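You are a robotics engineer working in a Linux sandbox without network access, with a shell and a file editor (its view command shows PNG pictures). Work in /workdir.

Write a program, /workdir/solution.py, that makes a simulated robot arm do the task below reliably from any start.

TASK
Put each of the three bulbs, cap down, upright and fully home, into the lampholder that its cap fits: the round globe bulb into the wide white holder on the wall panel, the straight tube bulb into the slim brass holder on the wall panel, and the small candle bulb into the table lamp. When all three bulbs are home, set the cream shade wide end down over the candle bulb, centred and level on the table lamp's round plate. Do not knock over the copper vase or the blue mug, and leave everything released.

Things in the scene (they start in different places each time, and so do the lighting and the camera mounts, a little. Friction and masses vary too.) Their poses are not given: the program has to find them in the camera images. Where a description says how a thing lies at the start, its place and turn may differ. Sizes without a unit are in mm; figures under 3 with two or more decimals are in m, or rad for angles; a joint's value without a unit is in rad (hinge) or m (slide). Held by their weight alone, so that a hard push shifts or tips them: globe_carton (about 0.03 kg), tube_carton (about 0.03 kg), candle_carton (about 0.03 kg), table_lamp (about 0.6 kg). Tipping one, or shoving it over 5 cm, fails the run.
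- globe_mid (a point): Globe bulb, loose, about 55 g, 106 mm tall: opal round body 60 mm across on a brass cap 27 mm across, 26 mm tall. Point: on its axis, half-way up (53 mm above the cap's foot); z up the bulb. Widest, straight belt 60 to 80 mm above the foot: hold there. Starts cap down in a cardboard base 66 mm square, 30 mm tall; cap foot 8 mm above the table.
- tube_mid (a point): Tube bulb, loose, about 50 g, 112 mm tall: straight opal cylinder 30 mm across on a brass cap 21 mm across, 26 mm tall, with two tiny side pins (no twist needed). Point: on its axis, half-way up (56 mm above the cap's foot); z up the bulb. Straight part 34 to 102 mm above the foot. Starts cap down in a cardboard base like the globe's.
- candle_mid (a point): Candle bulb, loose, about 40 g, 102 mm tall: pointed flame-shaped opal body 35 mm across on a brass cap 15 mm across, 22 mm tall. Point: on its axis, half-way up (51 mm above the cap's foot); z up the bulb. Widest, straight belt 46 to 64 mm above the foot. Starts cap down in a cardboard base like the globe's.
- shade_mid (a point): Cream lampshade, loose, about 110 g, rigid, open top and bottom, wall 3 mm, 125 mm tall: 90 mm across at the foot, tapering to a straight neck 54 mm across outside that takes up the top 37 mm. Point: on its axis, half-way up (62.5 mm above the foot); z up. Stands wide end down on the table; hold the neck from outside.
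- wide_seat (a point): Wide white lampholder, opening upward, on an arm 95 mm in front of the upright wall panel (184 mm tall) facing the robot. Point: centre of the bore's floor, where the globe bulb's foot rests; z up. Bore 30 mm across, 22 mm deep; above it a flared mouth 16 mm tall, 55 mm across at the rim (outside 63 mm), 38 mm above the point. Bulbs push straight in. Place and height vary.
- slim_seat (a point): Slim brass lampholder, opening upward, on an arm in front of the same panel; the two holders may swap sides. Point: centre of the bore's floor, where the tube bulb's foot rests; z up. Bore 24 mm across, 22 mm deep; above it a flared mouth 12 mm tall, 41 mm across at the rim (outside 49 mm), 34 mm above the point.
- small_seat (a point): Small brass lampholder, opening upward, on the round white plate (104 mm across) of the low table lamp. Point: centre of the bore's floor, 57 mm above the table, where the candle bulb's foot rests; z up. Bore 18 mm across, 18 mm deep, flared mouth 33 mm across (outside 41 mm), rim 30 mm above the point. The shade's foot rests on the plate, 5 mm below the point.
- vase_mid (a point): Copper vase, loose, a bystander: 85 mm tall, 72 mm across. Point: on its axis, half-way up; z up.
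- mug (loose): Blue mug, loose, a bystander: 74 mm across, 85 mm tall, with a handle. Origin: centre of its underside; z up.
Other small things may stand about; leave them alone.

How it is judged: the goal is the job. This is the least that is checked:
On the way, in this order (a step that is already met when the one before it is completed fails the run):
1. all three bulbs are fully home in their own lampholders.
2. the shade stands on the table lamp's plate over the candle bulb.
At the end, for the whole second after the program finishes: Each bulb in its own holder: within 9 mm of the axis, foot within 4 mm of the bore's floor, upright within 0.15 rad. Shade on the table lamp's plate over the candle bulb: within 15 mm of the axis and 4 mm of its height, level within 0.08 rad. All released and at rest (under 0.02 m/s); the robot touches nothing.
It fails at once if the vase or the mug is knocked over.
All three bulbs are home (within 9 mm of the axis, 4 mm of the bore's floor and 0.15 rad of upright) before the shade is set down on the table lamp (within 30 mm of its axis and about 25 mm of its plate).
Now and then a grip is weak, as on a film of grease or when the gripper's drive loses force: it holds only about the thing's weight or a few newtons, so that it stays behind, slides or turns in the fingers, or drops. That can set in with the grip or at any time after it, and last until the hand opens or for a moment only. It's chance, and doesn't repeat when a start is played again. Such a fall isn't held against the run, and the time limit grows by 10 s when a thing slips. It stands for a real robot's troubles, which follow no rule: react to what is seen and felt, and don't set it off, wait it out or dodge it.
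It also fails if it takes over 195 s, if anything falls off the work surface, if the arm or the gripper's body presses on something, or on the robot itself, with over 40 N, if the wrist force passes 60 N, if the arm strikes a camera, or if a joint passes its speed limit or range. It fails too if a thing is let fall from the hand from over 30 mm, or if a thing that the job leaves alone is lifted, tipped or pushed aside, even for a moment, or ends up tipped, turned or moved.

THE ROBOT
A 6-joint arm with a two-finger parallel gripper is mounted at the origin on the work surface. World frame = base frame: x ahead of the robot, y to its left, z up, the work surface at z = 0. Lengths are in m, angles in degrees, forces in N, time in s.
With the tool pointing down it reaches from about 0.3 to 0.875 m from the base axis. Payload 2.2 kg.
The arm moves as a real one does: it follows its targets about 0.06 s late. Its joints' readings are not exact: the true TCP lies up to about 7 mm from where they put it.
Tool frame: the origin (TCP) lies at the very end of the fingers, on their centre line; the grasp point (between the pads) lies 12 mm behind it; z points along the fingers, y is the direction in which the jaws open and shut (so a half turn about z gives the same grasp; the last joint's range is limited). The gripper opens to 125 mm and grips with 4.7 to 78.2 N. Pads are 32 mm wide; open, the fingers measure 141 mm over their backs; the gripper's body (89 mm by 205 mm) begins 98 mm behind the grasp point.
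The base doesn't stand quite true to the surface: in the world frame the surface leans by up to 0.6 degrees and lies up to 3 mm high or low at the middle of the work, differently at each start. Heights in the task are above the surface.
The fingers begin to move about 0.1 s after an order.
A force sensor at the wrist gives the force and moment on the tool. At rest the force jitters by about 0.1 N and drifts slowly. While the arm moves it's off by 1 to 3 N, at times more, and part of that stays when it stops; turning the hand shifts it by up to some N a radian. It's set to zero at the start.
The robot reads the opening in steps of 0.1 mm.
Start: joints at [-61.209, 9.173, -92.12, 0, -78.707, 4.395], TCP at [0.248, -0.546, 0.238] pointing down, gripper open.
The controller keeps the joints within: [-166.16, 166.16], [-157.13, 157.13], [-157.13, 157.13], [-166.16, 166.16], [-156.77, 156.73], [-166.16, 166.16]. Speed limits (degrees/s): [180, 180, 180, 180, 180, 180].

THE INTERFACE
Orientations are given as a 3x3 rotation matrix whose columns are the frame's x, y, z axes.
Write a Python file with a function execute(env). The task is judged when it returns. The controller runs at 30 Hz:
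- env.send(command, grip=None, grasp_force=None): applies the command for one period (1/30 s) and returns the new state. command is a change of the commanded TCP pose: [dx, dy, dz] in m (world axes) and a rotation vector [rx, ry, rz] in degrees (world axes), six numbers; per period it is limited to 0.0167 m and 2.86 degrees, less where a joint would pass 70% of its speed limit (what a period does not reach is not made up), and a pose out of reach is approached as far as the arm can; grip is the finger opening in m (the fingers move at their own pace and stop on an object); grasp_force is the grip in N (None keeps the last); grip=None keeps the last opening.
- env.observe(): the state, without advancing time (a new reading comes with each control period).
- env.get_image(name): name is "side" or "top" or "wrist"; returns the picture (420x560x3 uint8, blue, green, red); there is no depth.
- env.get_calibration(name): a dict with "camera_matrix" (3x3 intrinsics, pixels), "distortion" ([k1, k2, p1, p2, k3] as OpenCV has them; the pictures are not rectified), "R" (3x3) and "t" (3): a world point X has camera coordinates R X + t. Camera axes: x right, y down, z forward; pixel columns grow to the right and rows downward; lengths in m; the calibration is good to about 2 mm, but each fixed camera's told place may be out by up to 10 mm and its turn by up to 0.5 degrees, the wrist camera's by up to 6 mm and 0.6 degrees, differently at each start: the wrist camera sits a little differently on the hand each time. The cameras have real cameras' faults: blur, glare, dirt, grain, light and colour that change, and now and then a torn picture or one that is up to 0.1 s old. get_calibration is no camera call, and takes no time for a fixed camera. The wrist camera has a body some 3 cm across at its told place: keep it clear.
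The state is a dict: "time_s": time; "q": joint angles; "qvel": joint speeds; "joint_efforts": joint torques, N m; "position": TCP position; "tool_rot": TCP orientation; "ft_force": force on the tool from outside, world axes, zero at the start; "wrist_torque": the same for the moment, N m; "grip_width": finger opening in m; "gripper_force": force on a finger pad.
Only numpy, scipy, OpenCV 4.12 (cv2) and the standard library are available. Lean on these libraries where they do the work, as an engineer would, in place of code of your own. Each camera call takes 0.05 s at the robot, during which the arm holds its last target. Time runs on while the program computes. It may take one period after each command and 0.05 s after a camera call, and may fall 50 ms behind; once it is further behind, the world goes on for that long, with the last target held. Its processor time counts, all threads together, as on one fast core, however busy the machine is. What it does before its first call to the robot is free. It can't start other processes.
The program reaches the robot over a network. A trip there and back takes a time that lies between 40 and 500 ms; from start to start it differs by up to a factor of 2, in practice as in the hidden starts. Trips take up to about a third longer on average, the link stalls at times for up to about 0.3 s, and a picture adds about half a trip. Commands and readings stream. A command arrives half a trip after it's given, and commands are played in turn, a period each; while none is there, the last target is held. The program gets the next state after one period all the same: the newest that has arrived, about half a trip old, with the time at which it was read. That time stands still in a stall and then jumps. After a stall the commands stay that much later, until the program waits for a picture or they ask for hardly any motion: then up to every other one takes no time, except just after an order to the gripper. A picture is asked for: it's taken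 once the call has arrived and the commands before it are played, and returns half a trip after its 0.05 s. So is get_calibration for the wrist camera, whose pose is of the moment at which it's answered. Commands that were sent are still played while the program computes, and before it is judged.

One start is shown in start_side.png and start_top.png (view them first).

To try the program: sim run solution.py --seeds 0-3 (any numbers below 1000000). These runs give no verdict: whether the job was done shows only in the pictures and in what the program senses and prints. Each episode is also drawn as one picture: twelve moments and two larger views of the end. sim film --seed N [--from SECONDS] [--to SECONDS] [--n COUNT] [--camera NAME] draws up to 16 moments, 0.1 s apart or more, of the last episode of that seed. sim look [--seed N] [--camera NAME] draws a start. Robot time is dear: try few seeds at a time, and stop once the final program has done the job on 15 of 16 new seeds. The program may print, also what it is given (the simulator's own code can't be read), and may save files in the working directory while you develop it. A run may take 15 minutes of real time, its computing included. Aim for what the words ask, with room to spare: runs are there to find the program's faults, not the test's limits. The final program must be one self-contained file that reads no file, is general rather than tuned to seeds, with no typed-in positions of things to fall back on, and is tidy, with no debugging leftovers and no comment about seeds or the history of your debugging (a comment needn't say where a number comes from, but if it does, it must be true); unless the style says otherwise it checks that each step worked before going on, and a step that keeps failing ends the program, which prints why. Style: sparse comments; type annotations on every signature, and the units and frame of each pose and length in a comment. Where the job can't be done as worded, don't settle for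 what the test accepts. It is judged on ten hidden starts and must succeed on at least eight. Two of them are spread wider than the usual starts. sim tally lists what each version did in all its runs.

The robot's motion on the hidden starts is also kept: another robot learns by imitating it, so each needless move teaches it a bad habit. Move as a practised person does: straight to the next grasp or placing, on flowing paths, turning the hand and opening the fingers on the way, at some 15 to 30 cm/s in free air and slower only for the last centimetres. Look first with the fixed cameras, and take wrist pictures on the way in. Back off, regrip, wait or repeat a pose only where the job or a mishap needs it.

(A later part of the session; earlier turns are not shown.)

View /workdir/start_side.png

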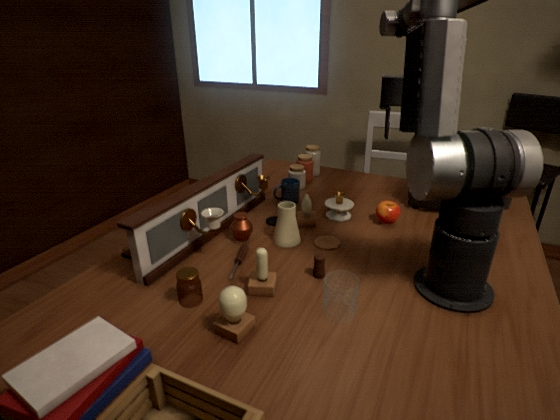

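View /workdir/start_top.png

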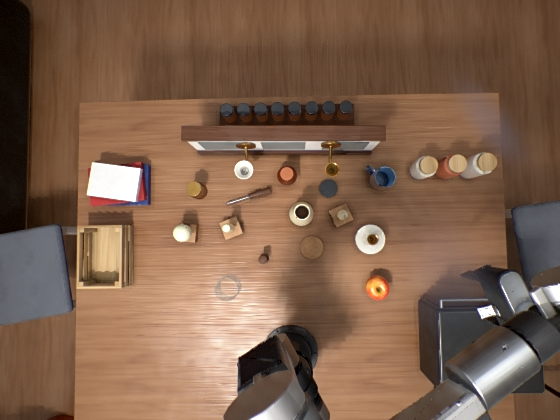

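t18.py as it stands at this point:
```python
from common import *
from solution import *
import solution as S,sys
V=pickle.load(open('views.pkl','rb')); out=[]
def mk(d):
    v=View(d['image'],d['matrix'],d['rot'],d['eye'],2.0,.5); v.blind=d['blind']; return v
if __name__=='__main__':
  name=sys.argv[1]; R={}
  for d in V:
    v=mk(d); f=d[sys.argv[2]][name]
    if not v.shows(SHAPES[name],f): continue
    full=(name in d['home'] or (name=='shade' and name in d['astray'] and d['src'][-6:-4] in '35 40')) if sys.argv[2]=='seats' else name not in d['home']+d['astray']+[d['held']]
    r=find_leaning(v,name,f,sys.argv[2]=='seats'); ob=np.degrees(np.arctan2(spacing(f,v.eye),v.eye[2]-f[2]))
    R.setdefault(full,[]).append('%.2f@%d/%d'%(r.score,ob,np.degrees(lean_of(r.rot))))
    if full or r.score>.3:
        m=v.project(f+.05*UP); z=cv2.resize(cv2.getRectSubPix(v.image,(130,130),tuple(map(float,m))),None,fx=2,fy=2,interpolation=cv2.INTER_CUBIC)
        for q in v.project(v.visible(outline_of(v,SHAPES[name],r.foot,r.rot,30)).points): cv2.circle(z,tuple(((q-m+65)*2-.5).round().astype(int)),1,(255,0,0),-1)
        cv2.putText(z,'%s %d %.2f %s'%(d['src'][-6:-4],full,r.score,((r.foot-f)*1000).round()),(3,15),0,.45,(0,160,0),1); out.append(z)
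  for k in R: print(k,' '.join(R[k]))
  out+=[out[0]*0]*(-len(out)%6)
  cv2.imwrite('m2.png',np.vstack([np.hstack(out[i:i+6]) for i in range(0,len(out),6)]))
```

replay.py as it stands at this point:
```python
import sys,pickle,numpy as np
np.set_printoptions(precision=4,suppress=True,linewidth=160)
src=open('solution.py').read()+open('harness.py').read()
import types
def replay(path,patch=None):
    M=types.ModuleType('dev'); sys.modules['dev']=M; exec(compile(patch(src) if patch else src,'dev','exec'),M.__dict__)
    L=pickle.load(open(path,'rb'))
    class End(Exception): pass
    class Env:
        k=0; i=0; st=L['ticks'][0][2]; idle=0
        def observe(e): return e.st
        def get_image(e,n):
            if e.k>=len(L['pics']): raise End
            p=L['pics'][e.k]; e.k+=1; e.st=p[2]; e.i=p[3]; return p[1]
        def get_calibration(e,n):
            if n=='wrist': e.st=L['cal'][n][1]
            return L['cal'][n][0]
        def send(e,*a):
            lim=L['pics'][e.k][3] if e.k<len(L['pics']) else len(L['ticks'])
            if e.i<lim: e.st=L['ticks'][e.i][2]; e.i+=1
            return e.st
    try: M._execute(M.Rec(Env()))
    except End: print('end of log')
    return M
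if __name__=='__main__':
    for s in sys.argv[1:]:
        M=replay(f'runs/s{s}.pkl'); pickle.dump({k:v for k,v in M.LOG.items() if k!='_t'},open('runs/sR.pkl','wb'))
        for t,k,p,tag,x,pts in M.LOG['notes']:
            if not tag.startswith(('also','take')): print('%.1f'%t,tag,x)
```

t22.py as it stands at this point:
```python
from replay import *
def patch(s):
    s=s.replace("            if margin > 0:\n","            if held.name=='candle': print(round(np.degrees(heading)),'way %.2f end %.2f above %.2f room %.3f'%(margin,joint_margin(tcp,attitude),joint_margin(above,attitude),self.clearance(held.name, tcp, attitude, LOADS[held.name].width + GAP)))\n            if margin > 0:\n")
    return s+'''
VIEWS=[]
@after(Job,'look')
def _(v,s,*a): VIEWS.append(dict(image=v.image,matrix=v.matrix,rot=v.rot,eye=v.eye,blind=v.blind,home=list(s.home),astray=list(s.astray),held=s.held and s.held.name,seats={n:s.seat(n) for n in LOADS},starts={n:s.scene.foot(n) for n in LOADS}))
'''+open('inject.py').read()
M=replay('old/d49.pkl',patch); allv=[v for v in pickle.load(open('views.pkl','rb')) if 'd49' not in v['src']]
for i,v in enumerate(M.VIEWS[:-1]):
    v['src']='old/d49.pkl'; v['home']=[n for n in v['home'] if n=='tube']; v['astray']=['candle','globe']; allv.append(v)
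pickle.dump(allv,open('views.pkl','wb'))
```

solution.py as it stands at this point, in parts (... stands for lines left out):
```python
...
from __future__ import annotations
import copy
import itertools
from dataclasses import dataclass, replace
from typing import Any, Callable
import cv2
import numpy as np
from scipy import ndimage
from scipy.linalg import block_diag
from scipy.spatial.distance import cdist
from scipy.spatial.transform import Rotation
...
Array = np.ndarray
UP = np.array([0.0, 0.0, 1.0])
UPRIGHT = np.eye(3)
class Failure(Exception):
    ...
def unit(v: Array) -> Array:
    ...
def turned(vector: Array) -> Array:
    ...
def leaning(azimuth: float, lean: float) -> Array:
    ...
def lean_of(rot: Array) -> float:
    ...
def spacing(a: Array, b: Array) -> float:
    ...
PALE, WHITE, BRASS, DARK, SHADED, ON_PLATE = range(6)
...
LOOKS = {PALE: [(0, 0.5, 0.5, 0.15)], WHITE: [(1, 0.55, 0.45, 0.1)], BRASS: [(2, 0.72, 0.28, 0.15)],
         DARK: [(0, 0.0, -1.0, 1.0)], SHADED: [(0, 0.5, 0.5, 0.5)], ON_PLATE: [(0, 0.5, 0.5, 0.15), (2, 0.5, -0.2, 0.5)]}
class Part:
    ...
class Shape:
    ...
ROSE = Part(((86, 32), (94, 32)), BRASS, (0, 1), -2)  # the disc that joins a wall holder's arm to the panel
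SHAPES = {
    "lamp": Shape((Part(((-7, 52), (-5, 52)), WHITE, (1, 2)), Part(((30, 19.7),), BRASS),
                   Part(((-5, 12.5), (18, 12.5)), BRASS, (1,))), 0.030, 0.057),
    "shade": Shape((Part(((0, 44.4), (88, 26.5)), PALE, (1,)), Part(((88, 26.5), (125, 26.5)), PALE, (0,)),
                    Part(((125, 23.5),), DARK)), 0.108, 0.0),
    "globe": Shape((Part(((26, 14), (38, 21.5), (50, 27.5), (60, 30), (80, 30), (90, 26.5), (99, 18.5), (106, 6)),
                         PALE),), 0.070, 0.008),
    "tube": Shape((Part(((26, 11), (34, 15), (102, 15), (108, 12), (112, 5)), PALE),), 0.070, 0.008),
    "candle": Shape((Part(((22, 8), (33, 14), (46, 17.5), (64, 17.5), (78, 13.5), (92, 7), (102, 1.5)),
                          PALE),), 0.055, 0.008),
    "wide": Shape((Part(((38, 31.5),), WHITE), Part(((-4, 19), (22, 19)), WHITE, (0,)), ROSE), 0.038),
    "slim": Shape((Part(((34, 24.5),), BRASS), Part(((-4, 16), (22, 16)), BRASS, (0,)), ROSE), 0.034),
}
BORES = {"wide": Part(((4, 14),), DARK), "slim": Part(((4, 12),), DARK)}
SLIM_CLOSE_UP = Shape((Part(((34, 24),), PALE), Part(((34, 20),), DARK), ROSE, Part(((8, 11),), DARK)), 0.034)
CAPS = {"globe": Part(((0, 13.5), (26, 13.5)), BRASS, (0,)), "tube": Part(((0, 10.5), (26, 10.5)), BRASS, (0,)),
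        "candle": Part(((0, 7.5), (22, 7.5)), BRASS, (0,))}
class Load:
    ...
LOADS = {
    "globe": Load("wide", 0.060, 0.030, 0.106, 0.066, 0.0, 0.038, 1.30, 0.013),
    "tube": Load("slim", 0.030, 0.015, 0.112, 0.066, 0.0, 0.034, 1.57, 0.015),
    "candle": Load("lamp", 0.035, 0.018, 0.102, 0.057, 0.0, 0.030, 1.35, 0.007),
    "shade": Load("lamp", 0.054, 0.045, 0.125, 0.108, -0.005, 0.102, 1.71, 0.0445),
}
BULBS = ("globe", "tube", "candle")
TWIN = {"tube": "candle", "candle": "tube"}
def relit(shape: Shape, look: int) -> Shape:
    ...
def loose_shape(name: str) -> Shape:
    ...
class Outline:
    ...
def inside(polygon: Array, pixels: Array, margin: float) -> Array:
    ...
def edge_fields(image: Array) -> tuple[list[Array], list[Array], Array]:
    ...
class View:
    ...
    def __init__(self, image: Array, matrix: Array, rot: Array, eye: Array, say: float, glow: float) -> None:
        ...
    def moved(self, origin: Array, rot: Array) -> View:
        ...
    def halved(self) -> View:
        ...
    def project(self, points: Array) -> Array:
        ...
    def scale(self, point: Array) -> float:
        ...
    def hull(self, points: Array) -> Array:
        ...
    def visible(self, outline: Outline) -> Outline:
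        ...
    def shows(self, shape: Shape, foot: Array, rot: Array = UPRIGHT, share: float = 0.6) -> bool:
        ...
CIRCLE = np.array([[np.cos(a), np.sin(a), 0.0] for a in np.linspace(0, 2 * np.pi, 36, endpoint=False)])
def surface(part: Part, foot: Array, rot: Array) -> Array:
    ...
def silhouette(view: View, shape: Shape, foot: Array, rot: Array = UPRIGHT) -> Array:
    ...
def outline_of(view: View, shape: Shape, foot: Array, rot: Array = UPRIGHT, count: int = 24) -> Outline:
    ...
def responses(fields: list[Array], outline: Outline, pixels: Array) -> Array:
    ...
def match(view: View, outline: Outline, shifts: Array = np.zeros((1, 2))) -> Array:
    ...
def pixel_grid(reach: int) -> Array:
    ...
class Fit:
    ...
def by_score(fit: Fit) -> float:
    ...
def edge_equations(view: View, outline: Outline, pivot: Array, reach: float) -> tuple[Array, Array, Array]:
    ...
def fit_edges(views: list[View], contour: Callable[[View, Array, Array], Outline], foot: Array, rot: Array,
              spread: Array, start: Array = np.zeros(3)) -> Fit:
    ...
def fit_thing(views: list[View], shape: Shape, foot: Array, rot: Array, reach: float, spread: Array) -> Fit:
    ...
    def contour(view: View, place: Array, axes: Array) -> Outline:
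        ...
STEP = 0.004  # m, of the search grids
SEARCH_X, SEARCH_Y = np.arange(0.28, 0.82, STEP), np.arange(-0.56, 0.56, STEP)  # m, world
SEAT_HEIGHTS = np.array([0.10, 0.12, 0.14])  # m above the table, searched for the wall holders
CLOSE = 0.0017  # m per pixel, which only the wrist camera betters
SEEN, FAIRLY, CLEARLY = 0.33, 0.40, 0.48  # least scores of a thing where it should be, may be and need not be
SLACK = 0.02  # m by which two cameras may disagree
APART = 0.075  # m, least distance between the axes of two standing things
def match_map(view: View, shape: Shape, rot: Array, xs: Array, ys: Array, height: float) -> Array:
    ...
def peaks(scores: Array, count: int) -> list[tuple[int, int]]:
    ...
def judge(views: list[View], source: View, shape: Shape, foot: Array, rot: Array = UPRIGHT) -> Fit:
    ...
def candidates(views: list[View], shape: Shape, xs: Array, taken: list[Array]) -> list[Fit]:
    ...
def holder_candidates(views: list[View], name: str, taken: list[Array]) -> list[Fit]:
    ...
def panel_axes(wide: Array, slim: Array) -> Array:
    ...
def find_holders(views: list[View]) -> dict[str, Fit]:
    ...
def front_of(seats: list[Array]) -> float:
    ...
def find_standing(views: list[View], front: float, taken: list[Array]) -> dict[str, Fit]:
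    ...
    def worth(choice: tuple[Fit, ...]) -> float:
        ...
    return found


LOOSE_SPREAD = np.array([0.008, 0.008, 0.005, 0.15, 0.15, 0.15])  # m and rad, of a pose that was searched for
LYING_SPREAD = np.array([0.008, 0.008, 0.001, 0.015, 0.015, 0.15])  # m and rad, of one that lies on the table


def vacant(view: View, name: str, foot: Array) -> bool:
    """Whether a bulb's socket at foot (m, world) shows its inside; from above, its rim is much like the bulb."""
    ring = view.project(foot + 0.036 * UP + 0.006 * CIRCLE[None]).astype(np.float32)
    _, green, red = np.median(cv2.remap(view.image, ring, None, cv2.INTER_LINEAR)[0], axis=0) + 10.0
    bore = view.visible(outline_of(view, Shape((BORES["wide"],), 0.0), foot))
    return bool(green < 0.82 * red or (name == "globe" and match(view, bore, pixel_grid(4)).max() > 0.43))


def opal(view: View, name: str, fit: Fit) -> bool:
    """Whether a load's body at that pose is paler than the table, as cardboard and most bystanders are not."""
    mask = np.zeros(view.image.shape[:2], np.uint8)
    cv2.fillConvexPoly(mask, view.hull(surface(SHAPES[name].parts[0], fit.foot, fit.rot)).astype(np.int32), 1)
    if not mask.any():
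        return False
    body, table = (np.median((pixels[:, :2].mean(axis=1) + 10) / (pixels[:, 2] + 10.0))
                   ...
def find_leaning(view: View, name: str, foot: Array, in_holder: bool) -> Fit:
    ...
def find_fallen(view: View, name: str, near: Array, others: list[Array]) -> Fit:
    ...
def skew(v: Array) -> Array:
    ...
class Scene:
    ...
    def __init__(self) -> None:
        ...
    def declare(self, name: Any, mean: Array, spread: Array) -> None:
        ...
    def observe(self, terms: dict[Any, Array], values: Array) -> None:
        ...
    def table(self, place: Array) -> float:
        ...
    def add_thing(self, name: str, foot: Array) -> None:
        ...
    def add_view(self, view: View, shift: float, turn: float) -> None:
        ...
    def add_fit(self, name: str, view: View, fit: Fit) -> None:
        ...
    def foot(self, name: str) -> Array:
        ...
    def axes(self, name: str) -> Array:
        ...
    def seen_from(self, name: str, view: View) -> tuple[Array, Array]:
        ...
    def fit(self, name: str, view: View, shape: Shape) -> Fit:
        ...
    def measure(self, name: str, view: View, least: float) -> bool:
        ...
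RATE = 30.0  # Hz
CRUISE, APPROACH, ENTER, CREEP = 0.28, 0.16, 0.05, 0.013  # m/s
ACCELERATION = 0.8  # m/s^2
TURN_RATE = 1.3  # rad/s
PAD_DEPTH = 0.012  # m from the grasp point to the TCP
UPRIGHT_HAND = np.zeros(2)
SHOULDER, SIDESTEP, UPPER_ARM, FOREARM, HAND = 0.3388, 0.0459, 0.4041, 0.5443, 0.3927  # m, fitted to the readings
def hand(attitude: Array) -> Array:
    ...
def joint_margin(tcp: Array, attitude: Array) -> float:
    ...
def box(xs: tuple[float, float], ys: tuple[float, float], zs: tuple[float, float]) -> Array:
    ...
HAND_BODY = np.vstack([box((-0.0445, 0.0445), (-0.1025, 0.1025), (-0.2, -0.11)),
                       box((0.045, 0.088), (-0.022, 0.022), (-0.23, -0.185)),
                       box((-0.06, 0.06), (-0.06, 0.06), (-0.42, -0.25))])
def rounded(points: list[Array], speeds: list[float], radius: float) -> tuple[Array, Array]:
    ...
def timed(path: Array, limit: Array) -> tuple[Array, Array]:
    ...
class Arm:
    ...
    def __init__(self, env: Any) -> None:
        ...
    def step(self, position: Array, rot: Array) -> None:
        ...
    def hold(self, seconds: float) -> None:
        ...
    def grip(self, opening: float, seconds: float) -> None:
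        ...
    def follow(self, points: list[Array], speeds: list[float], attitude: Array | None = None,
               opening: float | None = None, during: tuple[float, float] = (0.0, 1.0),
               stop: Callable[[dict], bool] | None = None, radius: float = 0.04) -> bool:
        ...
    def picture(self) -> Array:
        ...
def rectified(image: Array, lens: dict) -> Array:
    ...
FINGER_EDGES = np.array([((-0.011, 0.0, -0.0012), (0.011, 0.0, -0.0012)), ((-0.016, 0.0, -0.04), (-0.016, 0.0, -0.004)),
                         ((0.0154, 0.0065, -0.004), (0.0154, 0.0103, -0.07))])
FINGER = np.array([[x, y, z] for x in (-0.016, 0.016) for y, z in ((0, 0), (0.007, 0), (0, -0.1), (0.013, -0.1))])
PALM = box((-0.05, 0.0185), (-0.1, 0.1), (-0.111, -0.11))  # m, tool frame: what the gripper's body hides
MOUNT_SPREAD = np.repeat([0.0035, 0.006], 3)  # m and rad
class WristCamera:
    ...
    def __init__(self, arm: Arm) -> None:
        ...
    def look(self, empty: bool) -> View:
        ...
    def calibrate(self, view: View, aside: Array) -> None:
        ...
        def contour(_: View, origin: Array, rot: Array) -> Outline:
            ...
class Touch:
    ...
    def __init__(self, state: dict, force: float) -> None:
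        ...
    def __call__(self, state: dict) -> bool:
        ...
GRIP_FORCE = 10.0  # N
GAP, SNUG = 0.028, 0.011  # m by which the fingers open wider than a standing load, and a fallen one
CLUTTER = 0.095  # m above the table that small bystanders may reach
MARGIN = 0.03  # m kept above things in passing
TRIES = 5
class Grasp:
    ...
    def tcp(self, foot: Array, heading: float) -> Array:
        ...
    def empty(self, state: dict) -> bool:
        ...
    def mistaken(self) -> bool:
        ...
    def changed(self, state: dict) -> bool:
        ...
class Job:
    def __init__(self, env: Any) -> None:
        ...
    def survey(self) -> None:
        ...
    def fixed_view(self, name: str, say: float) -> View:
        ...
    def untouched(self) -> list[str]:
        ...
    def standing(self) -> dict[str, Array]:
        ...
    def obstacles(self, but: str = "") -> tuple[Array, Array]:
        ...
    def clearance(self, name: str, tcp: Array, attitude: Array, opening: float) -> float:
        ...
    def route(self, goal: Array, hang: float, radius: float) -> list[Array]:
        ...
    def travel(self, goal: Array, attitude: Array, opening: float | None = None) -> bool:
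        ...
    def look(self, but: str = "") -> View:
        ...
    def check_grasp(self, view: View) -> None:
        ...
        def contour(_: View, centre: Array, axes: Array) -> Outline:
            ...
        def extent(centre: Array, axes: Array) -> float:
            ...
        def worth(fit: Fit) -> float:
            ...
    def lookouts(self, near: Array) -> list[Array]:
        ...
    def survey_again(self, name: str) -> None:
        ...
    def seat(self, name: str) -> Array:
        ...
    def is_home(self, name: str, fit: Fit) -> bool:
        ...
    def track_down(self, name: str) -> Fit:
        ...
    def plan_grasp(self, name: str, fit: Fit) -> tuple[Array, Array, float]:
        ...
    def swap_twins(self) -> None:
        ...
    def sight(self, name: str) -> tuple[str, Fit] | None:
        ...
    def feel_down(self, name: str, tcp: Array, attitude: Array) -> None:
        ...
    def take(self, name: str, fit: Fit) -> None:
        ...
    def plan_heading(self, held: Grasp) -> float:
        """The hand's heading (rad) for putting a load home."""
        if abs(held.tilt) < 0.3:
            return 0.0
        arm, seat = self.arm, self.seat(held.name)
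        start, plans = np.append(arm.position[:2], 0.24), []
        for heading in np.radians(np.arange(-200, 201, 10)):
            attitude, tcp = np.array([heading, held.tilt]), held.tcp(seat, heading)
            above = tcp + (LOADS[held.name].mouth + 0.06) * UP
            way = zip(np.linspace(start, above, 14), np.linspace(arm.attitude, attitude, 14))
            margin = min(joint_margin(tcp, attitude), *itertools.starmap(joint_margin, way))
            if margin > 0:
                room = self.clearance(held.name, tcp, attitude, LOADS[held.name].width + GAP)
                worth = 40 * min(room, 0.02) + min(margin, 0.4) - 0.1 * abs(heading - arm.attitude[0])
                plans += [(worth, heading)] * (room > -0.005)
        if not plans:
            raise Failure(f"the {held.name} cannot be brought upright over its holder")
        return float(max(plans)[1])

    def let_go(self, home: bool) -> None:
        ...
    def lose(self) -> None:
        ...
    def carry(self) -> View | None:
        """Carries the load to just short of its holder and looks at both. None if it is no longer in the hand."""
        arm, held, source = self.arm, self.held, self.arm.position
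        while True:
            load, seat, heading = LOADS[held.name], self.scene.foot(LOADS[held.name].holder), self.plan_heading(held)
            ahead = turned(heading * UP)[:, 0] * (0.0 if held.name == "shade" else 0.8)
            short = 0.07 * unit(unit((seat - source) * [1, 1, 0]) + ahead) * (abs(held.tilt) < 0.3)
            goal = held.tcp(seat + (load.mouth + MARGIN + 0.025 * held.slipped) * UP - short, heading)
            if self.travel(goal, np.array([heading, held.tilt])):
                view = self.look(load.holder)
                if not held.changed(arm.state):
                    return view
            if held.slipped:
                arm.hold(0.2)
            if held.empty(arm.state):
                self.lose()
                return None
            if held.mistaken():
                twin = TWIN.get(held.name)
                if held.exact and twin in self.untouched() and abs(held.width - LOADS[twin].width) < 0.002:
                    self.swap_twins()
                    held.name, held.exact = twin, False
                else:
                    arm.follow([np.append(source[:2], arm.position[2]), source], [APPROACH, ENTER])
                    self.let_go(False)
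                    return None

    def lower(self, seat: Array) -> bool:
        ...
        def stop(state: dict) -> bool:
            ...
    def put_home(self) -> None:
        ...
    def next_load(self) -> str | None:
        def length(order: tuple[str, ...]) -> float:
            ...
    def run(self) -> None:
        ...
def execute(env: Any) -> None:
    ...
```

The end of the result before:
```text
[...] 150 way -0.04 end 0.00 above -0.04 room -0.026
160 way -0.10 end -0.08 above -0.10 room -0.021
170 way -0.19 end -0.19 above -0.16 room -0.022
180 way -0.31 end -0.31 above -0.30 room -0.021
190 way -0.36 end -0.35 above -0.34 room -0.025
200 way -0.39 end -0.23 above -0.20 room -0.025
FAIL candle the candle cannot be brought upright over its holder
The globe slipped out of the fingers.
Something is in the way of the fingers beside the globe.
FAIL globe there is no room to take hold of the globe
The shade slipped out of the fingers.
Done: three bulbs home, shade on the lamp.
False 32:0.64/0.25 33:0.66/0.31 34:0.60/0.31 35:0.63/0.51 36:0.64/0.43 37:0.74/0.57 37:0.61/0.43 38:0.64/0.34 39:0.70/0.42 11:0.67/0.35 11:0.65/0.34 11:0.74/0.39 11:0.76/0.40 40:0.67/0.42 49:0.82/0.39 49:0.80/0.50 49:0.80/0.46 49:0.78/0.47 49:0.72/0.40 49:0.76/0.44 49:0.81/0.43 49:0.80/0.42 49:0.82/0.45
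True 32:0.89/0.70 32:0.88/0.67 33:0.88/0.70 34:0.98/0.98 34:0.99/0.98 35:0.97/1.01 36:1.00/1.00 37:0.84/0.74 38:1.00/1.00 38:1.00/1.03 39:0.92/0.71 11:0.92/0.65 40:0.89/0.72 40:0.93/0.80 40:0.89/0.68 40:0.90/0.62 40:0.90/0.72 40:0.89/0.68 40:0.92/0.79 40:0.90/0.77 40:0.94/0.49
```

```bash
cd /workdir && export OMP_NUM_THREADS=1 OPENBLAS_NUM_THREADS=1; python3 - <<'P'
s=open('solution.py').read()
def rep(a,b):
    global s
    assert s.count(a)==1,(s.count(a),a); s=s.replace(a,b)
a=s.index("def vacant("); b=s.index("def opal(")
s=s[:a]+'''def vacant(view: View, name: str, foot: Array) -> bool:
    """Whether a bulb's socket at foot (m, world) shows its inside; from above, its rim is much like the bulb."""
    rings = view.project(foot + np.array([0.036 * UP + 0.006 * CIRCLE, 0.042 * CIRCLE])).astype(np.float32)
    mouth, plate = np.median(cv2.remap(view.image, rings, None, cv2.INTER_LINEAR), axis=1) + 10.0
    bore = view.visible(outline_of(view, Shape((BORES["wide"],), 0.0), foot))
    return bool(mouth[1] < 0.82 * mouth[2] or (name == "candle" and mouth[1] < 0.57 * plate[1])
                or (name == "globe" and match(view, bore, pixel_grid(4)).max() > 0.43))


'''+s[b:]
rep('''        start, plans = np.append(arm.position[:2], 0.24), []
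''','''        start, plans = np.append(arm.position[:2], 0.24), []
''')
rep('''            above = tcp + (LOADS[held.name].mouth + 0.06) * UP
            way = zip(np.linspace(start, above, 14), np.linspace(arm.attitude, attitude, 14))
            margin = min(joint_margin(tcp, attitude), *itertools.starmap(joint_margin, way))
''','''            above, swung = tcp + (LOADS[held.name].mouth + 0.1) * UP, np.array([heading, arm.attitude[1]])
            way = [*zip(np.linspace(start, above, 10), np.linspace(arm.attitude, swung, 10)),
                   *zip(np.linspace(above, tcp, 8), np.linspace(swung, attitude, 8))]
            margin = min(itertools.starmap(joint_margin, way))
''')
rep("plans += [(worth, heading)] * (room > -0.005)","plans += [(worth, heading)] * (room > -0.006)")
rep('''            if self.travel(goal, np.array([heading, held.tilt])):
''','''            legs = [(goal + 0.07 * UP, arm.attitude[1])] * bool(abs(held.tilt - arm.attitude[1]) > 0.5)
            if all(self.travel(point, np.array([heading, tilt])) for point, tilt in legs + [(goal, held.tilt)]):
''')
open('solution.py','w').write(s)
P
python3 t18.py candle seats; python3 - <<'P'
from replay import *
M=replay('old/d49.pkl',lambda s:s.replace("        return float(max(plans)[1])","        print(held.name,[(round(w,2),round(np.degrees(h))) for w,h in plans]); return float(max(plans)[1])")+open('inject.py').read())
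P
awk 'length>120{print FILENAME": "FNR": "length}' solution.py; python3 -m pyflakes solution.py 2>&1 | head
```

```text
False 0.00@8/0 0.00@10/0 0.00@11/0 0.00@12/0 0.00@10/0 0.00@35/0 0.00@8/0 0.00@11/0 0.00@9/0 0.00@15/0 0.00@15/0 0.00@10/0 0.00@11/0 0.00@32/0 0.00@32/0 0.00@29/0 0.00@18/0 0.00@12/0 0.00@14/0 0.00@13/0 0.00@32/0 0.00@12/0 0.00@16/0
True 0.65@29/1 0.64@12/0 0.55@11/0 0.76@31/1 0.72@12/0 0.46@10/0 0.58@12/0 0.55@13/0 0.68@30/0 0.55@14/0 0.55@12/0 0.64@12/0 0.65@23/0 0.51@6/0 0.62@34/0 0.57@33/0 0.72@27/0 0.59@34/0 0.66@28/0 0.50@35/0 0.00@10/0
The candle slipped out of the fingers.
candle [(np.float64(-0.33), -80), (np.float64(-0.4), -70), (np.float64(-0.43), -60)]
Something is in the way of the fingers beside the candle.
candle [(np.float64(0.48), -140), (np.float64(0.63), -130), (np.float64(0.78), -120), (np.float64(0.89), -110), (np.float64(1.03), -100), (np.float64(0.59), -90), (np.float64(0.2), -80), (np.float64(0.12), 40), (np.float64(0.1), 50), (np.float64(0.08), 60), (np.float64(0.57), 70), (np.float64(0.63), 80), (np.float64(0.25), 90), (np.float64(0.42), 100), (np.float64(0.85), 110), (np.float64(0.83), 120), (np.float64(0.76), 130), (np.float64(0.61), 140), (np.float64(0.46), 150)]
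end of log
solution.py: 60: 121
solution.py: 530: 124
solution.py: 949: 122
solution.py: 1040: 121
solution.py: 1135: 121
solution.py: 1191: 123
```

```bash
cd /workdir && for n in 60 530 949 1040 1135 1191; do sed -n ${n}p solution.py; done; python3 - <<'P'
import ast,re
src=open('solution.py').read(); T=ast.parse(src)
for n in ast.walk(T):
    if isinstance(n,ast.FunctionDef):
        if n.returns is None or any(a.annotation is None and a.arg!='self' for a in n.args.args): print('annot',n.name)
        if len(re.findall(r'\b'+n.name+r'\b',src))<2: print('unused',n.name)
        d=ast.get_docstring(n) or ''
        arr=[a.arg for a in n.args.args if a.annotation is not None and re.search('Array|float',ast.unparse(a.annotation))]
        if (arr or re.search('Array|float',ast.unparse(n.returns))) and not re.search(r'\((m|rad|world|pixels|N)\b|m, |\bmm\b',d): print('units?',n.name,arr,d[:60])
for n in T.body:
    if isinstance(n,ast.Assign):
        for t in ast.walk(n.targets[0]):
            if isinstance(t,ast.Name) and len(re.findall(r'\b'+t.id+r'\b',src))<2: print('unused',t.id)
P
sed -n 905,1345p solution.py
```

```text
         DARK: [(0, 0.0, -1.0, 1.0)], SHADED: [(0, 0.5, 0.5, 0.5)], ON_PLATE: [(0, 0.5, 0.5, 0.15), (2, 0.5, -0.2, 0.5)]}
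    poses = [(shape, leaning(azimuth, LOADS[name].lean), LOADS[name].rest) for azimuth in np.radians(np.arange(0, 360, 15))]
        columns += [(wide + 0.038 * UP, 0.032), (slim + 0.034 * UP, 0.025), (self.scene.foot("lamp") - 0.005 * UP, 0.052)]
                scores = match(view, view.visible(outline_of(view, shape, place - reach * axes[:, 2], axes, 32)), shifts)
            options = [(heading, 0.0, 0.0) for heading in np.radians([0, 20, -20, 45, -45, 70, -70, 90, -90, 120, -120])]
        if not arm.follow([tcp + 0.065 * back, tcp + 0.026 * back, tcp], speeds, stop=Touch(arm.state, 4.0), radius=0.004):
units? unit ['v'] 
units? edge_fields ['image'] Slopes, in units of the grain, and edge directions, of brigh
units? responses ['fields', 'pixels'] The edge response across the outline at pixels[point, trial]
units? pixel_grid [] 
units? by_score [] 
units? peaks ['scores'] 
units? skew ['v'] 
units? rectified ['image'] 
unused execute
units? __init__ ['image', 'matrix', 'rot', 'eye', 'say', 'glow'] 
units? contour ['place', 'axes'] 
units? worth [] 
units? declare ['mean', 'spread'] 
units? observe ['terms', 'values'] 
units? measure ['least'] Takes in a thing's fit if it scores at least that much, and 
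units? hold ['seconds'] 
units? picture [] A wrist picture with the arm at rest; the pose read is then 
units? __init__ ['force'] 
unused __call__
units? fixed_view ['say'] 
units? contour ['origin', 'rot'] 
units? contour ['centre', 'axes'] 
units? extent ['centre', 'axes'] 
units? worth [] A pose's score, less for hiding some of the expected outline
units? length [] 
        self.astray: dict[str, Array] = {}  # where each was last had: m, world
        self.released: dict[str, Array] = {}  # the foot of the load last let go: m, world
        self.held: Grasp | None = None

    def survey(self) -> None:
        """Finds everything with the fixed cameras."""
        for tries_left in reversed(range(TRIES)):
            views = [self.fixed_view("top", 1.0), self.fixed_view("side", 0.7)]
            try:
                holders = find_holders(views)
                seats = [fit.foot for fit in holders.values()]
                found = find_standing(views, front_of(seats), seats) | holders
                break
            except Failure:
                if not tries_left:
                    raise
        for view in views:
            self.scene.add_view(view, 0.006, 0.005)
        for name, fit in found.items():
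            self.scene.add_thing(name, fit.foot)
        for name, view in itertools.product(found, views):
            self.scene.measure(name, view, 0.38)

    def fixed_view(self, name: str, say: float) -> View:
        lens = self.arm.env.get_calibration(name)
        image = rectified(self.arm.env.get_image(name), lens)
        return View(image, lens["camera_matrix"], lens["R"], -lens["R"].T @ lens["t"], say, 1.5)

    def untouched(self) -> list[str]:
        moved = [*self.home, *self.astray, *(LOADS[name].holder for name in self.home), self.held and self.held.name]
        return [name for name in SHAPES if name not in moved]

    def standing(self) -> dict[str, Array]:
        """The feet (m, world) of the loads that stand in known places."""
        return {name: self.scene.foot(name) for name in self.untouched() if name in LOADS} | self.home

    # ---- getting about

    def obstacles(self, but: str = "") -> tuple[Array, Array]:
        """The tall things as columns: their top centres (m, world) and radii (m)."""
        wide, slim = self.scene.foot("wide"), self.scene.foot("slim")
        back, along, _ = panel_axes(wide, slim).T
        panel = (wide + slim) / 2 * [1, 1, 0] + 0.112 * back + 0.188 * UP
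        columns = [(panel + s * along, 0.03) for s in np.arange(-0.4, 0.41, 0.025)]
        columns += [(wide + 0.038 * UP, 0.032), (slim + 0.034 * UP, 0.025), (self.scene.foot("lamp") - 0.005 * UP, 0.052)]
        columns += [(foot + LOADS[name].height * UP, min(LOADS[name].radius, 0.038))
                    for name, foot in (self.standing() | self.released).items() if name != but]
        return np.array([top for top, _ in columns]), np.array([radius for _, radius in columns])

    def clearance(self, name: str, tcp: Array, attitude: Array, opening: float) -> float:
        """The room (m) round the hand at a TCP pose (m, world; rad) and opening (m), the named load aside.
        The thin fingers can nudge a loose neighbour, so their overlaps count for less."""
        finger = box((-0.016, 0.016), (opening / 2, opening / 2 + 0.009), (-0.1, 0.0))
        points = tcp + np.vstack([HAND_BODY, finger, finger * [1, -1, 1]]) @ hand(attitude).T
        tops, radii = self.obstacles(name)
        room = np.maximum(cdist(points[:, :2], tops[:, :2]) - radii, points[:, 2:] - tops[:, 2]).min(axis=1)
        body, fingers = room[:len(HAND_BODY)].min(), room[len(HAND_BODY):].min()
        above_clutter = points[:len(HAND_BODY), 2].min() - self.scene.table(tcp) - CLUTTER + 0.008
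        return float(min(body, above_clutter, max(fingers, 0.3 * fingers)))

    def route(self, goal: Array, hang: float, radius: float) -> list[Array]:
        """Waypoints in an arc over things to goal or above it (m, world), for fingers and a load that reach
        hang (m) below the TCP and radius (m) round it."""
        line = np.linspace(self.arm.position, goal, 41)
        tops, radii = self.obstacles()
        gaps = cdist(line[:, :2], tops[:, :2]) - radii
        need = np.max([np.where(gaps < radius + 0.012, tops[:, 2] + hang, 0).max(axis=1),
                       np.where(gaps < 0.11, tops[:, 2] - 0.11, 0).max(axis=1),
                       [self.scene.table(point) + CLUTTER + hang for point in line]], axis=0)
        line[:, 2] = np.maximum(line[:, 2], need + MARGIN)
        arc = [0]
        while arc[-1] < len(line) - 1:
            k = arc[-1]
            rise = (line[k + 1:, 2] - line[k, 2]) / np.arange(1, len(line) - k)
            arc.append(k + 1 + int(np.nonzero(rise >= rise.max() - 3e-4)[0][-1]))
        return list(line[arc if line[0, 2] > self.arm.position[2] + 0.002 else arc[1:]])

    def travel(self, goal: Array, attitude: Array, opening: float | None = None) -> bool:
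        """Goes in an arc to goal or above it (m, world), taking up an attitude (rad) and an opening (m) once clear.
        False if the load's grasp changed on the way."""
        arm, held = self.arm, self.held
        hang, radius = 0.0, arm.opening / 2 + 0.012
        if held:
            load = LOADS[held.name]
            hang, radius = np.linalg.norm(held.foot) + 0.03 * held.slipped, max(load.radius, load.width / 2 + 0.012)
            if abs(held.tilt - arm.attitude[1]) > 0.2:
                hang, radius = hang + 0.02, hang + 0.02
        elif opening:
            radius = max(radius, opening / 2 + 0.012)
        points = self.route(goal, hang, radius)
        steps = np.diff([arm.position] + points, axis=0)
        rise = steps[0, 2] if np.hypot(*steps[0, :2]) < 1e-6 else 0.0
        clear = np.clip(0.8 * rise / (np.linalg.norm(steps, axis=1).sum() + 1e-6), 0.0, 0.8)
        return arm.follow(points, [CRUISE] * len(points), attitude, opening, (clear, 1.0), held and held.changed)

    # ---- looking

    def look(self, but: str = "") -> View:
        """A wrist picture (world frame); the load in the hand and the untouched things but one are measured in it."""
        view = self.camera.look(self.held is None)
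        if self.held and not self.held.empty(self.arm.state):
            self.check_grasp(view)
        view = view.moved(self.arm.state["position"], self.arm.state["tool_rot"])
        self.scene.add_view(view, 0.0012, 0.003)
        for name in self.untouched():
            if name != but:
                self.scene.measure(name, view, 0.5)
        return view

    def check_grasp(self, view: View) -> None:
        """Sees, in a picture in the tool frame, whether the load has slid or turned in the fingers."""
        held = self.held
        shape, reach = relit(SHAPES[held.name], SHADED), LOADS[held.name].grasp

        def contour(_: View, centre: Array, axes: Array) -> Outline:
            return outline_of(view, shape, centre - reach * axes[:, 2], axes, 64)

        def extent(centre: Array, axes: Array) -> float:
            return float(view.visible(contour(view, centre, axes)).weights.sum()) + 1.0

        def worth(fit: Fit) -> float:
            """A pose's score, less for hiding some of the expected outline and for being turned."""
            turn = np.arccos(np.clip(fit.rot[:, 2] @ rot[:, 2], -1, 1))
            return fit.score * min(extent(fit.foot, fit.rot) / expected, 1.0) - (0.5 if trusted else 0.1) * turn

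        rot = hand(np.array([0.0, held.tilt])).T
        centre, trusted = held.foot + reach * rot[:, 2], not held.slipped
        expected = extent(centre, rot)
        firm, loose = np.array([[1.2, 0.8, 1.5, 5, 10, 1], [5, 0.8, 5, 5, 60, 1]]) / 1000
        fit = fit_edges([view], contour, centre, rot, firm)
        if fit.score < 0.6 or not trusted:
            shifts, trials = np.c_[np.zeros(25), np.arange(-12, 13)], []
            for turn, slide in itertools.product(np.radians(np.arange(-42, 43, 7)), np.arange(-0.007, 0.05, 0.007)):
                axes = turned([0.0, turn, 0.0]) @ rot
                place = centre - slide * axes[:, 2]
                scores = match(view, view.visible(outline_of(view, shape, place - reach * axes[:, 2], axes, 32)), shifts)
                place = place + view.scale(place) * shifts[np.argmax(scores)] @ view.rot[:2]
                trials.append(Fit(scores.max() - 0.25 * abs(turn) - 2 * abs(slide), place, axes))
            trials = sorted(trials, key=by_score)[-5:] + [fit]
            moved = max((fit_edges([view], contour, t.foot, t.rot, loose) for t in trials), key=worth)
            if moved.score > (CLEARLY if trusted else SEEN) and worth(moved) > fit.score + (0.15 if trusted else 0.03):
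                fit = moved
                held.foot = (fit.foot - reach * fit.rot[:, 2]) * [1, 0, 1]
                held.tilt, held.exact = float(np.arctan2(fit.rot[0, 2], -fit.rot[2, 2])), False
        view.blind.append(silhouette(view, shape, fit.foot - reach * fit.rot[:, 2], fit.rot))

    def lookouts(self, near: Array) -> list[Array]:
        """TCP positions from which the wrist camera overlooks the table, the nearest to near first (m, world)."""
        front = front_of([self.scene.foot(holder) for holder in BORES])
        spots = [np.array([x, y, 0.33]) for x in (front - 0.2, front - 0.05) for y in (-0.3, 0.0, 0.3)]
        order = [np.array([np.clip(near[0] - 0.01, 0.38, front), np.clip(near[1], -0.4, 0.4), 0.33])]
        while spots:
            nearest = spots.pop(int(np.argmin([spacing(spot, order[-1]) for spot in spots])))
            if spacing(nearest, order[0]) > 0.12:
                order.append(nearest)
        return order

    def survey_again(self, name: str) -> None:
        """Searches with the wrist camera for an untouched thing that is not where the fixed cameras put it."""
        others = [self.scene.foot(n) for n in SHAPES if n not in (name, TWIN.get(name)) and n in self.untouched()]
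        others += list(self.home.values())
        for spot in self.lookouts(self.scene.foot(name)):
            if not self.travel(spot, UPRIGHT_HAND):
                return
            view = self.look(name)
            if self.scene.measure(name, view, FAIRLY):
                return
            views, front = [view.halved()], front_of([self.scene.foot(holder) for holder in BORES])
            found = (holder_candidates(views, name, others) if name in BORES
                     else candidates(views, SHAPES[name], SEARCH_X[SEARCH_X < front], others))
            if name in TWIN and TWIN[name] in self.untouched():
                found = [fit for fit in found if spacing(fit.foot, self.scene.foot(TWIN[name])) > APART]
            if found and found[0].score > CLEARLY:
                self.scene.add_thing(name, found[0].foot)
                self.scene.measure(name, view, CLEARLY)
                return
        raise Failure(f"the {name} is nowhere to be seen")

    def seat(self, name: str) -> Array:
        """Where a load's foot belongs (m, world)."""
        return self.scene.foot(LOADS[name].holder) + LOADS[name].seat * UP

    def is_home(self, name: str, fit: Fit) -> bool:
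        off = fit.foot + SHAPES[name].middle * (fit.rot[:, 2] - UP) - self.seat(name)
        tilt, slack = (0.07, 0.011) if name == "shade" else (0.2, 0.014)
        return lean_of(fit.rot) < tilt and np.hypot(*off[:2]) < slack and abs(off[2]) < 0.012

    def track_down(self, name: str) -> Fit:
        """Finds a load that was dropped, left behind or let go in doubt, and ends with the hand above it."""
        load, near = LOADS[name], self.astray[name]
        anchors = [(self.scene.foot(name), False), (self.seat(name), True)]
        for foot, in_holder in anchors:
            if spacing(foot, near) < 0.04:
                self.travel(foot + (load.height + 0.035) * UP, UPRIGHT_HAND, load.width + GAP)
                fit = find_leaning(self.look(), name, foot, in_holder)
                if fit.score > FAIRLY and lean_of(fit.rot) < 0.2:
                    return fit
        for spot in self.lookouts(near):
            self.travel(spot, UPRIGHT_HAND, 0.125)
            view = self.look()
            others = [silhouette(view, SHAPES[n], foot) for n, foot in self.standing().items()]
            others += [view.hull(surface(SHAPES[n].parts[0], self.scene.foot(n), UPRIGHT)) for n in ("lamp", *BORES)]
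            fit = max([find_fallen(view, name, np.append(near[:2], self.scene.table(near)), others)]
                      + [find_leaning(view, name, *anchor) for anchor in anchors], key=by_score)
            if fit.score > FAIRLY and self.is_home(name, fit):
                return fit
            if fit.score < CLEARLY:
                continue
            shape = loose_shape(name) if lean_of(fit.rot) > 1.1 else SHAPES[name]
            middle = fit.foot + shape.middle * fit.rot[:, 2]
            heading = self.plan_grasp(name, fit)[1][0]
            self.travel(middle + 0.11 * UP, np.array([heading, 0.0]), load.width + GAP)
            close = self.look()
            fit = fit_thing([close], shape, fit.foot, fit.rot, 0.025, LOOSE_SPREAD)
            if fit.score > FAIRLY and opal(close, name, fit):
                both = fit_thing([close, view], shape, fit.foot, fit.rot, 0.003, LOOSE_SPREAD)
                flat = fit_thing([close], shape, np.append(fit.foot[:2], self.scene.table(fit.foot) + load.rest),
                                 leaning(np.arctan2(fit.rot[1, 2], fit.rot[0, 2]), load.lean), 0.008, LYING_SPREAD)
                if lean_of(fit.rot) > 1.0 and flat.score > fit.score - 0.07:
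                    return flat
                return both if both.score > fit.score - 0.2 else fit
        raise Failure(f"the {name} fell and is nowhere to be seen")

    # ---- picking up

    def plan_grasp(self, name: str, fit: Fit) -> tuple[Array, Array, float]:
        """The TCP (m, world) and attitude (rad) to take a load at that pose with, and the hand's tilt (rad) that
        then holds it upright."""
        load, lean, axis = LOADS[name], lean_of(fit.rot), fit.rot[:, 2]
        if lean < 0.12:
            options = [(heading, 0.0, 0.0) for heading in np.radians([0, 20, -20, 45, -45, 70, -70, 90, -90, 120, -120])]
        else:
            azimuth = np.arctan2(axis[1], axis[0])
            options = [(heading, side * tilt, side * (tilt - lean))
                       for tilt in np.linspace(min(lean, 0.75), np.clip(lean - 1.57, -0.3, 0), 9) for side in (-1, 1)
                       for heading in azimuth + (side + 1) * np.pi / 2 + 2 * np.pi * np.arange(-1, 2)
                       if abs(heading - np.arctan2(fit.foot[1], fit.foot[0])) < np.pi]
        plans = []
        for depth, (heading, tilt, upright) in itertools.product((PAD_DEPTH, 0.005), options):
            attitude = np.array([heading, tilt])
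            fingers = hand(attitude)[:, 2]
            centre = fit.foot + load.grasp * axis
            floor = self.scene.table(centre) + 0.003 + 0.016 * abs(np.sin(tilt))
            tcp = centre + fingers * np.clip((centre[2] - floor) / -fingers[2], 0.004, depth)
            if min(joint_margin(tcp, attitude), joint_margin(tcp + 0.15 * UP, attitude * [1, 0])) > 0:
                room = self.clearance(name, tcp, attitude, load.width + (0.6 * GAP if lean < 0.12 else SNUG))
                plans.append((min(room, 0.008), (tcp, attitude, upright)))
        rooms = [room for room, _ in plans]
        if max(rooms, default=-1) < -0.008:
            raise Failure(f"there is no room to take hold of the {name}")
        return plans[int(np.argmax(rooms))][1]

    def swap_twins(self) -> None:
        """The tube and the candle were taken for each other."""
        tube, candle = self.scene.foot("tube"), self.scene.foot("candle")
        self.scene.add_thing("tube", candle)
        self.scene.add_thing("candle", tube)

    def sight(self, name: str) -> tuple[str, Fit] | None:
        """Goes over an untouched load and measures it: its name, which may prove to be its twin's, and its pose."""
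        load, foot = LOADS[name], self.scene.foot(name)
        heading = self.plan_grasp(name, Fit(1.0, foot, UPRIGHT))[1][0]
        self.travel(foot + (load.height + 0.035) * UP, np.array([heading, 0.0]), load.width + GAP)
        view = self.look(name)
        fit = self.scene.fit(name, view, SHAPES[name])
        if TWIN.get(name) in self.untouched():
            other = self.scene.fit(name, view, SHAPES[TWIN[name]])
            if other.score > max(fit.score + 0.1, SEEN):
                self.swap_twins()
                name, fit = TWIN[name], other
        if fit.score > SEEN:
            self.scene.add_fit(name, view, fit)
        if name not in self.scene.confirmed:
            self.survey_again(name)
            return None
        return name, Fit(fit.score, self.scene.seen_from(name, view)[0], UPRIGHT)

    def feel_down(self, name: str, tcp: Array, attitude: Array) -> None:
        """Feels its way down to a TCP pose (m, world; rad) round a fallen load, which may lie against something."""
        arm, back, opening = self.arm, -hand(attitude)[:, 2], LOADS[name].width + SNUG
        tight = self.clearance(name, tcp, attitude, opening) < 0.004
        for other in set(LOADS) & set(self.untouched()):
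            if spacing(self.scene.foot(other), tcp) < 0.11:
                self.scene.add_thing(other, self.scene.foot(other))
        arm.follow([tcp + back * max(0.09, (0.14 - tcp[2]) / back[2])], [APPROACH], attitude, opening)
        speeds = [1.5 * CREEP if tight else 0.1, 1.5 * CREEP, CREEP]
        if not arm.follow([tcp + 0.065 * back, tcp + 0.026 * back, tcp], speeds, stop=Touch(arm.state, 4.0), radius=0.004):
            arm.follow([arm.state["position"] + 0.002 * back], [ENTER])

    def take(self, name: str, fit: Fit) -> None:
        """From above a load at that pose, goes down and closes the fingers on it."""
        arm, load = self.arm, LOADS[name]
        tcp, attitude, upright = self.plan_grasp(name, fit)
        rot, standing = hand(attitude), lean_of(fit.rot) < 0.12
        if standing:
            above = tcp + (load.height - load.grasp + 0.025) * UP
            arm.follow([above, tcp], [APPROACH + 0.04, APPROACH], attitude, during=(0.0, 0.4))
        else:
            self.feel_down(name, tcp, attitude)
            if arm.position[2] > (fit.foot + load.grasp * fit.rot[:, 2])[2] + 0.006:
                print(f"Something is in the way of the fingers beside the {name}.")
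                arm.follow([tcp - 0.13 * rot[:, 2]], [APPROACH])
                self.astray[name] = fit.foot
                return
        arm.grip(0.45 * load.width, 0.27)
        arm.hold(0.17)
        self.astray.pop(name, None)
        foot = rot.T @ (fit.foot - arm.position) * [1, 0, 1]
        self.held, self.released = Grasp(name, foot, upright, standing, arm.position), {}

    # ---- putting home

    def plan_heading(self, held: Grasp) -> float:
        """The hand's heading (rad) for putting a load home."""
        if abs(held.tilt) < 0.3:
            return 0.0
        arm, seat = self.arm, self.seat(held.name)
        start, plans = np.append(arm.position[:2], 0.24), []
        for heading in np.radians(np.arange(-200, 201, 10)):
            attitude, tcp = np.array([heading, held.tilt]), held.tcp(seat, heading)
            above, swung = tcp + (LOADS[held.name].mouth + 0.1) * UP, np.array([heading, arm.attitude[1]])
            way = [*zip(np.linspace(start, above, 10), np.linspace(arm.attitude, swung, 10)),
                   *zip(np.linspace(above, tcp, 8), np.linspace(swung, attitude, 8))]
            margin = min(itertools.starmap(joint_margin, way))
            if margin > 0:
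                room = self.clearance(held.name, tcp, attitude, LOADS[held.name].width + GAP)
                worth = 40 * min(room, 0.02) + min(margin, 0.4) - 0.1 * abs(heading - arm.attitude[0])
                plans += [(worth, heading)] * (room > -0.006)
        if not plans:
            raise Failure(f"the {held.name} cannot be brought upright over its holder")
        return float(max(plans)[1])

    def let_go(self, home: bool) -> None:
        """Opens the fingers, easing off any push; a load that is not known to be home is to be looked for."""
        arm, held = self.arm, self.held
        foot = arm.state["position"] + arm.rot @ held.foot
        arm.opening, self.held = LOADS[held.name].width + GAP, None
        arm.step(arm.position, arm.rot)
        arm.follow([arm.position + UP * np.clip(arm.state["position"][2] - arm.position[2], 0.001, 0.006)], [ENTER])
        arm.hold(0.1)
        (self.home if home else self.astray)[held.name] = foot
        self.released = {held.name: foot}

    def lose(self) -> None:
        print(f"The {self.held.name} slipped out of the fingers.")
        self.astray[self.held.name], self.held = self.held.firm_at, None

    def carry(self) -> View | None:
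        """Carries the load to just short of its holder and looks at both. None if it is no longer in the hand."""
        arm, held, source = self.arm, self.held, self.arm.position
        while True:
            load, seat, heading = LOADS[held.name], self.scene.foot(LOADS[held.name].holder), self.plan_heading(held)
            ahead = turned(heading * UP)[:, 0] * (0.0 if held.name == "shade" else 0.8)
            short = 0.07 * unit(unit((seat - source) * [1, 1, 0]) + ahead) * (abs(held.tilt) < 0.3)
            goal = held.tcp(seat + (load.mouth + MARGIN + 0.025 * held.slipped) * UP - short, heading)
            legs = [(goal + 0.07 * UP, arm.attitude[1])] * bool(abs(held.tilt - arm.attitude[1]) > 0.5)
            if all(self.travel(point, np.array([heading, tilt])) for point, tilt in legs + [(goal, held.tilt)]):
                view = self.look(load.holder)
                if not held.changed(arm.state):
                    return view
            if held.slipped:
                arm.hold(0.2)
            if held.empty(arm.state):
                self.lose()
                return None
            if held.mistaken():
                twin = TWIN.get(held.name)
                if held.exact and twin in self.untouched() and abs(held.width - LOADS[twin].width) < 0.002:
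                    self.swap_twins()
                    held.name, held.exact = twin, False
                else:
                    arm.follow([np.append(source[:2], arm.position[2]), source], [APPROACH, ENTER])
                    self.let_go(False)
                    return None

    def lower(self, seat: Array) -> bool:
        """Lowers the load until it is felt to rest on seat (m, world), and lets go.
        False if it struck something on the way in and is still held."""
        arm, held = self.arm, self.held
        load, heading = LOADS[held.name], arm.attitude[0]
        home = held.tcp(seat, heading)
        mouth = home + (load.mouth - load.seat) * UP
        over = np.append(home[:2], max(mouth[2] + 0.02, min(arm.position[2], mouth[2] + 0.04)))
        touch = Touch(arm.state, 3.5)

        def stop(state: dict) -> bool:
            return held.empty(state) or (state["position"][2] < mouth[2] + 0.012 and touch(state))

        end = home - 0.016 * UP
        arm.follow([over, home + 0.036 * UP, home + 0.006 * UP, end], [APPROACH + 0.04, 0.12, ENTER, CREEP],
                   np.array([heading, held.tilt]), during=(0.0, 0.3), stop=stop, radius=0.025)
        sure = touch.height is not None and touch.height < home[2] + 0.009
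        if not sure:
            arm.hold(0.5)
            if held.empty(arm.state):
                self.lose()
                return True
            deepest = 0.022 if held.name == "shade" else load.mouth - 0.007
            if touch.height is not None and arm.state["ft_force"][2] < touch.level - 1.5:
                arm.follow([end], [1.5 * CREEP], stop=touch)
            elif touch.height is not None and touch.height > home[2] + deepest:
                held.slipped = True
                arm.follow([over], [APPROACH])
                return False
        held.changed(arm.state)
        self.let_go(sure and held.exact and not held.slipped and arm.state["gripper_force"] > 0.7 * GRIP_FORCE)
        return True

    def put_home(self) -> None:
        for _ in range(TRIES):
            view = self.carry()
            if view is None:
                return
            name = self.held.name
            holder = LOADS[name].holder
            if name != "shade":
                self.scene.measure(holder, view, SEEN)
            if holder not in self.scene.confirmed:
                self.survey_again(holder)
            elif self.lower(self.scene.seen_from(holder, view)[0] + LOADS[name].seat * UP):
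                return
        raise Failure(f"the {self.held.name} will not go into its place")

    # ---- the whole

    def next_load(self) -> str | None:
        def length(order: tuple[str, ...]) -> float:
            stops = [self.arm.position, *(p for n in order for p in (self.scene.foot(n), self.seat(n))),
                     self.scene.foot("shade")]
            return sum(map(spacing, stops, stops[1:]))

        bulbs = [name for name in BULBS if name not in self.home]
        if self.astray or bulbs:
            return next(iter(self.astray), None) or min(itertools.permutations(bulbs), key=length)[0]
        return None if "shade" in self.home else "shade"

    def run(self) -> None:
        self.survey()
        tries = dict.fromkeys(LOADS, 0)
        while name := self.next_load():
            tries[name] += 1
```

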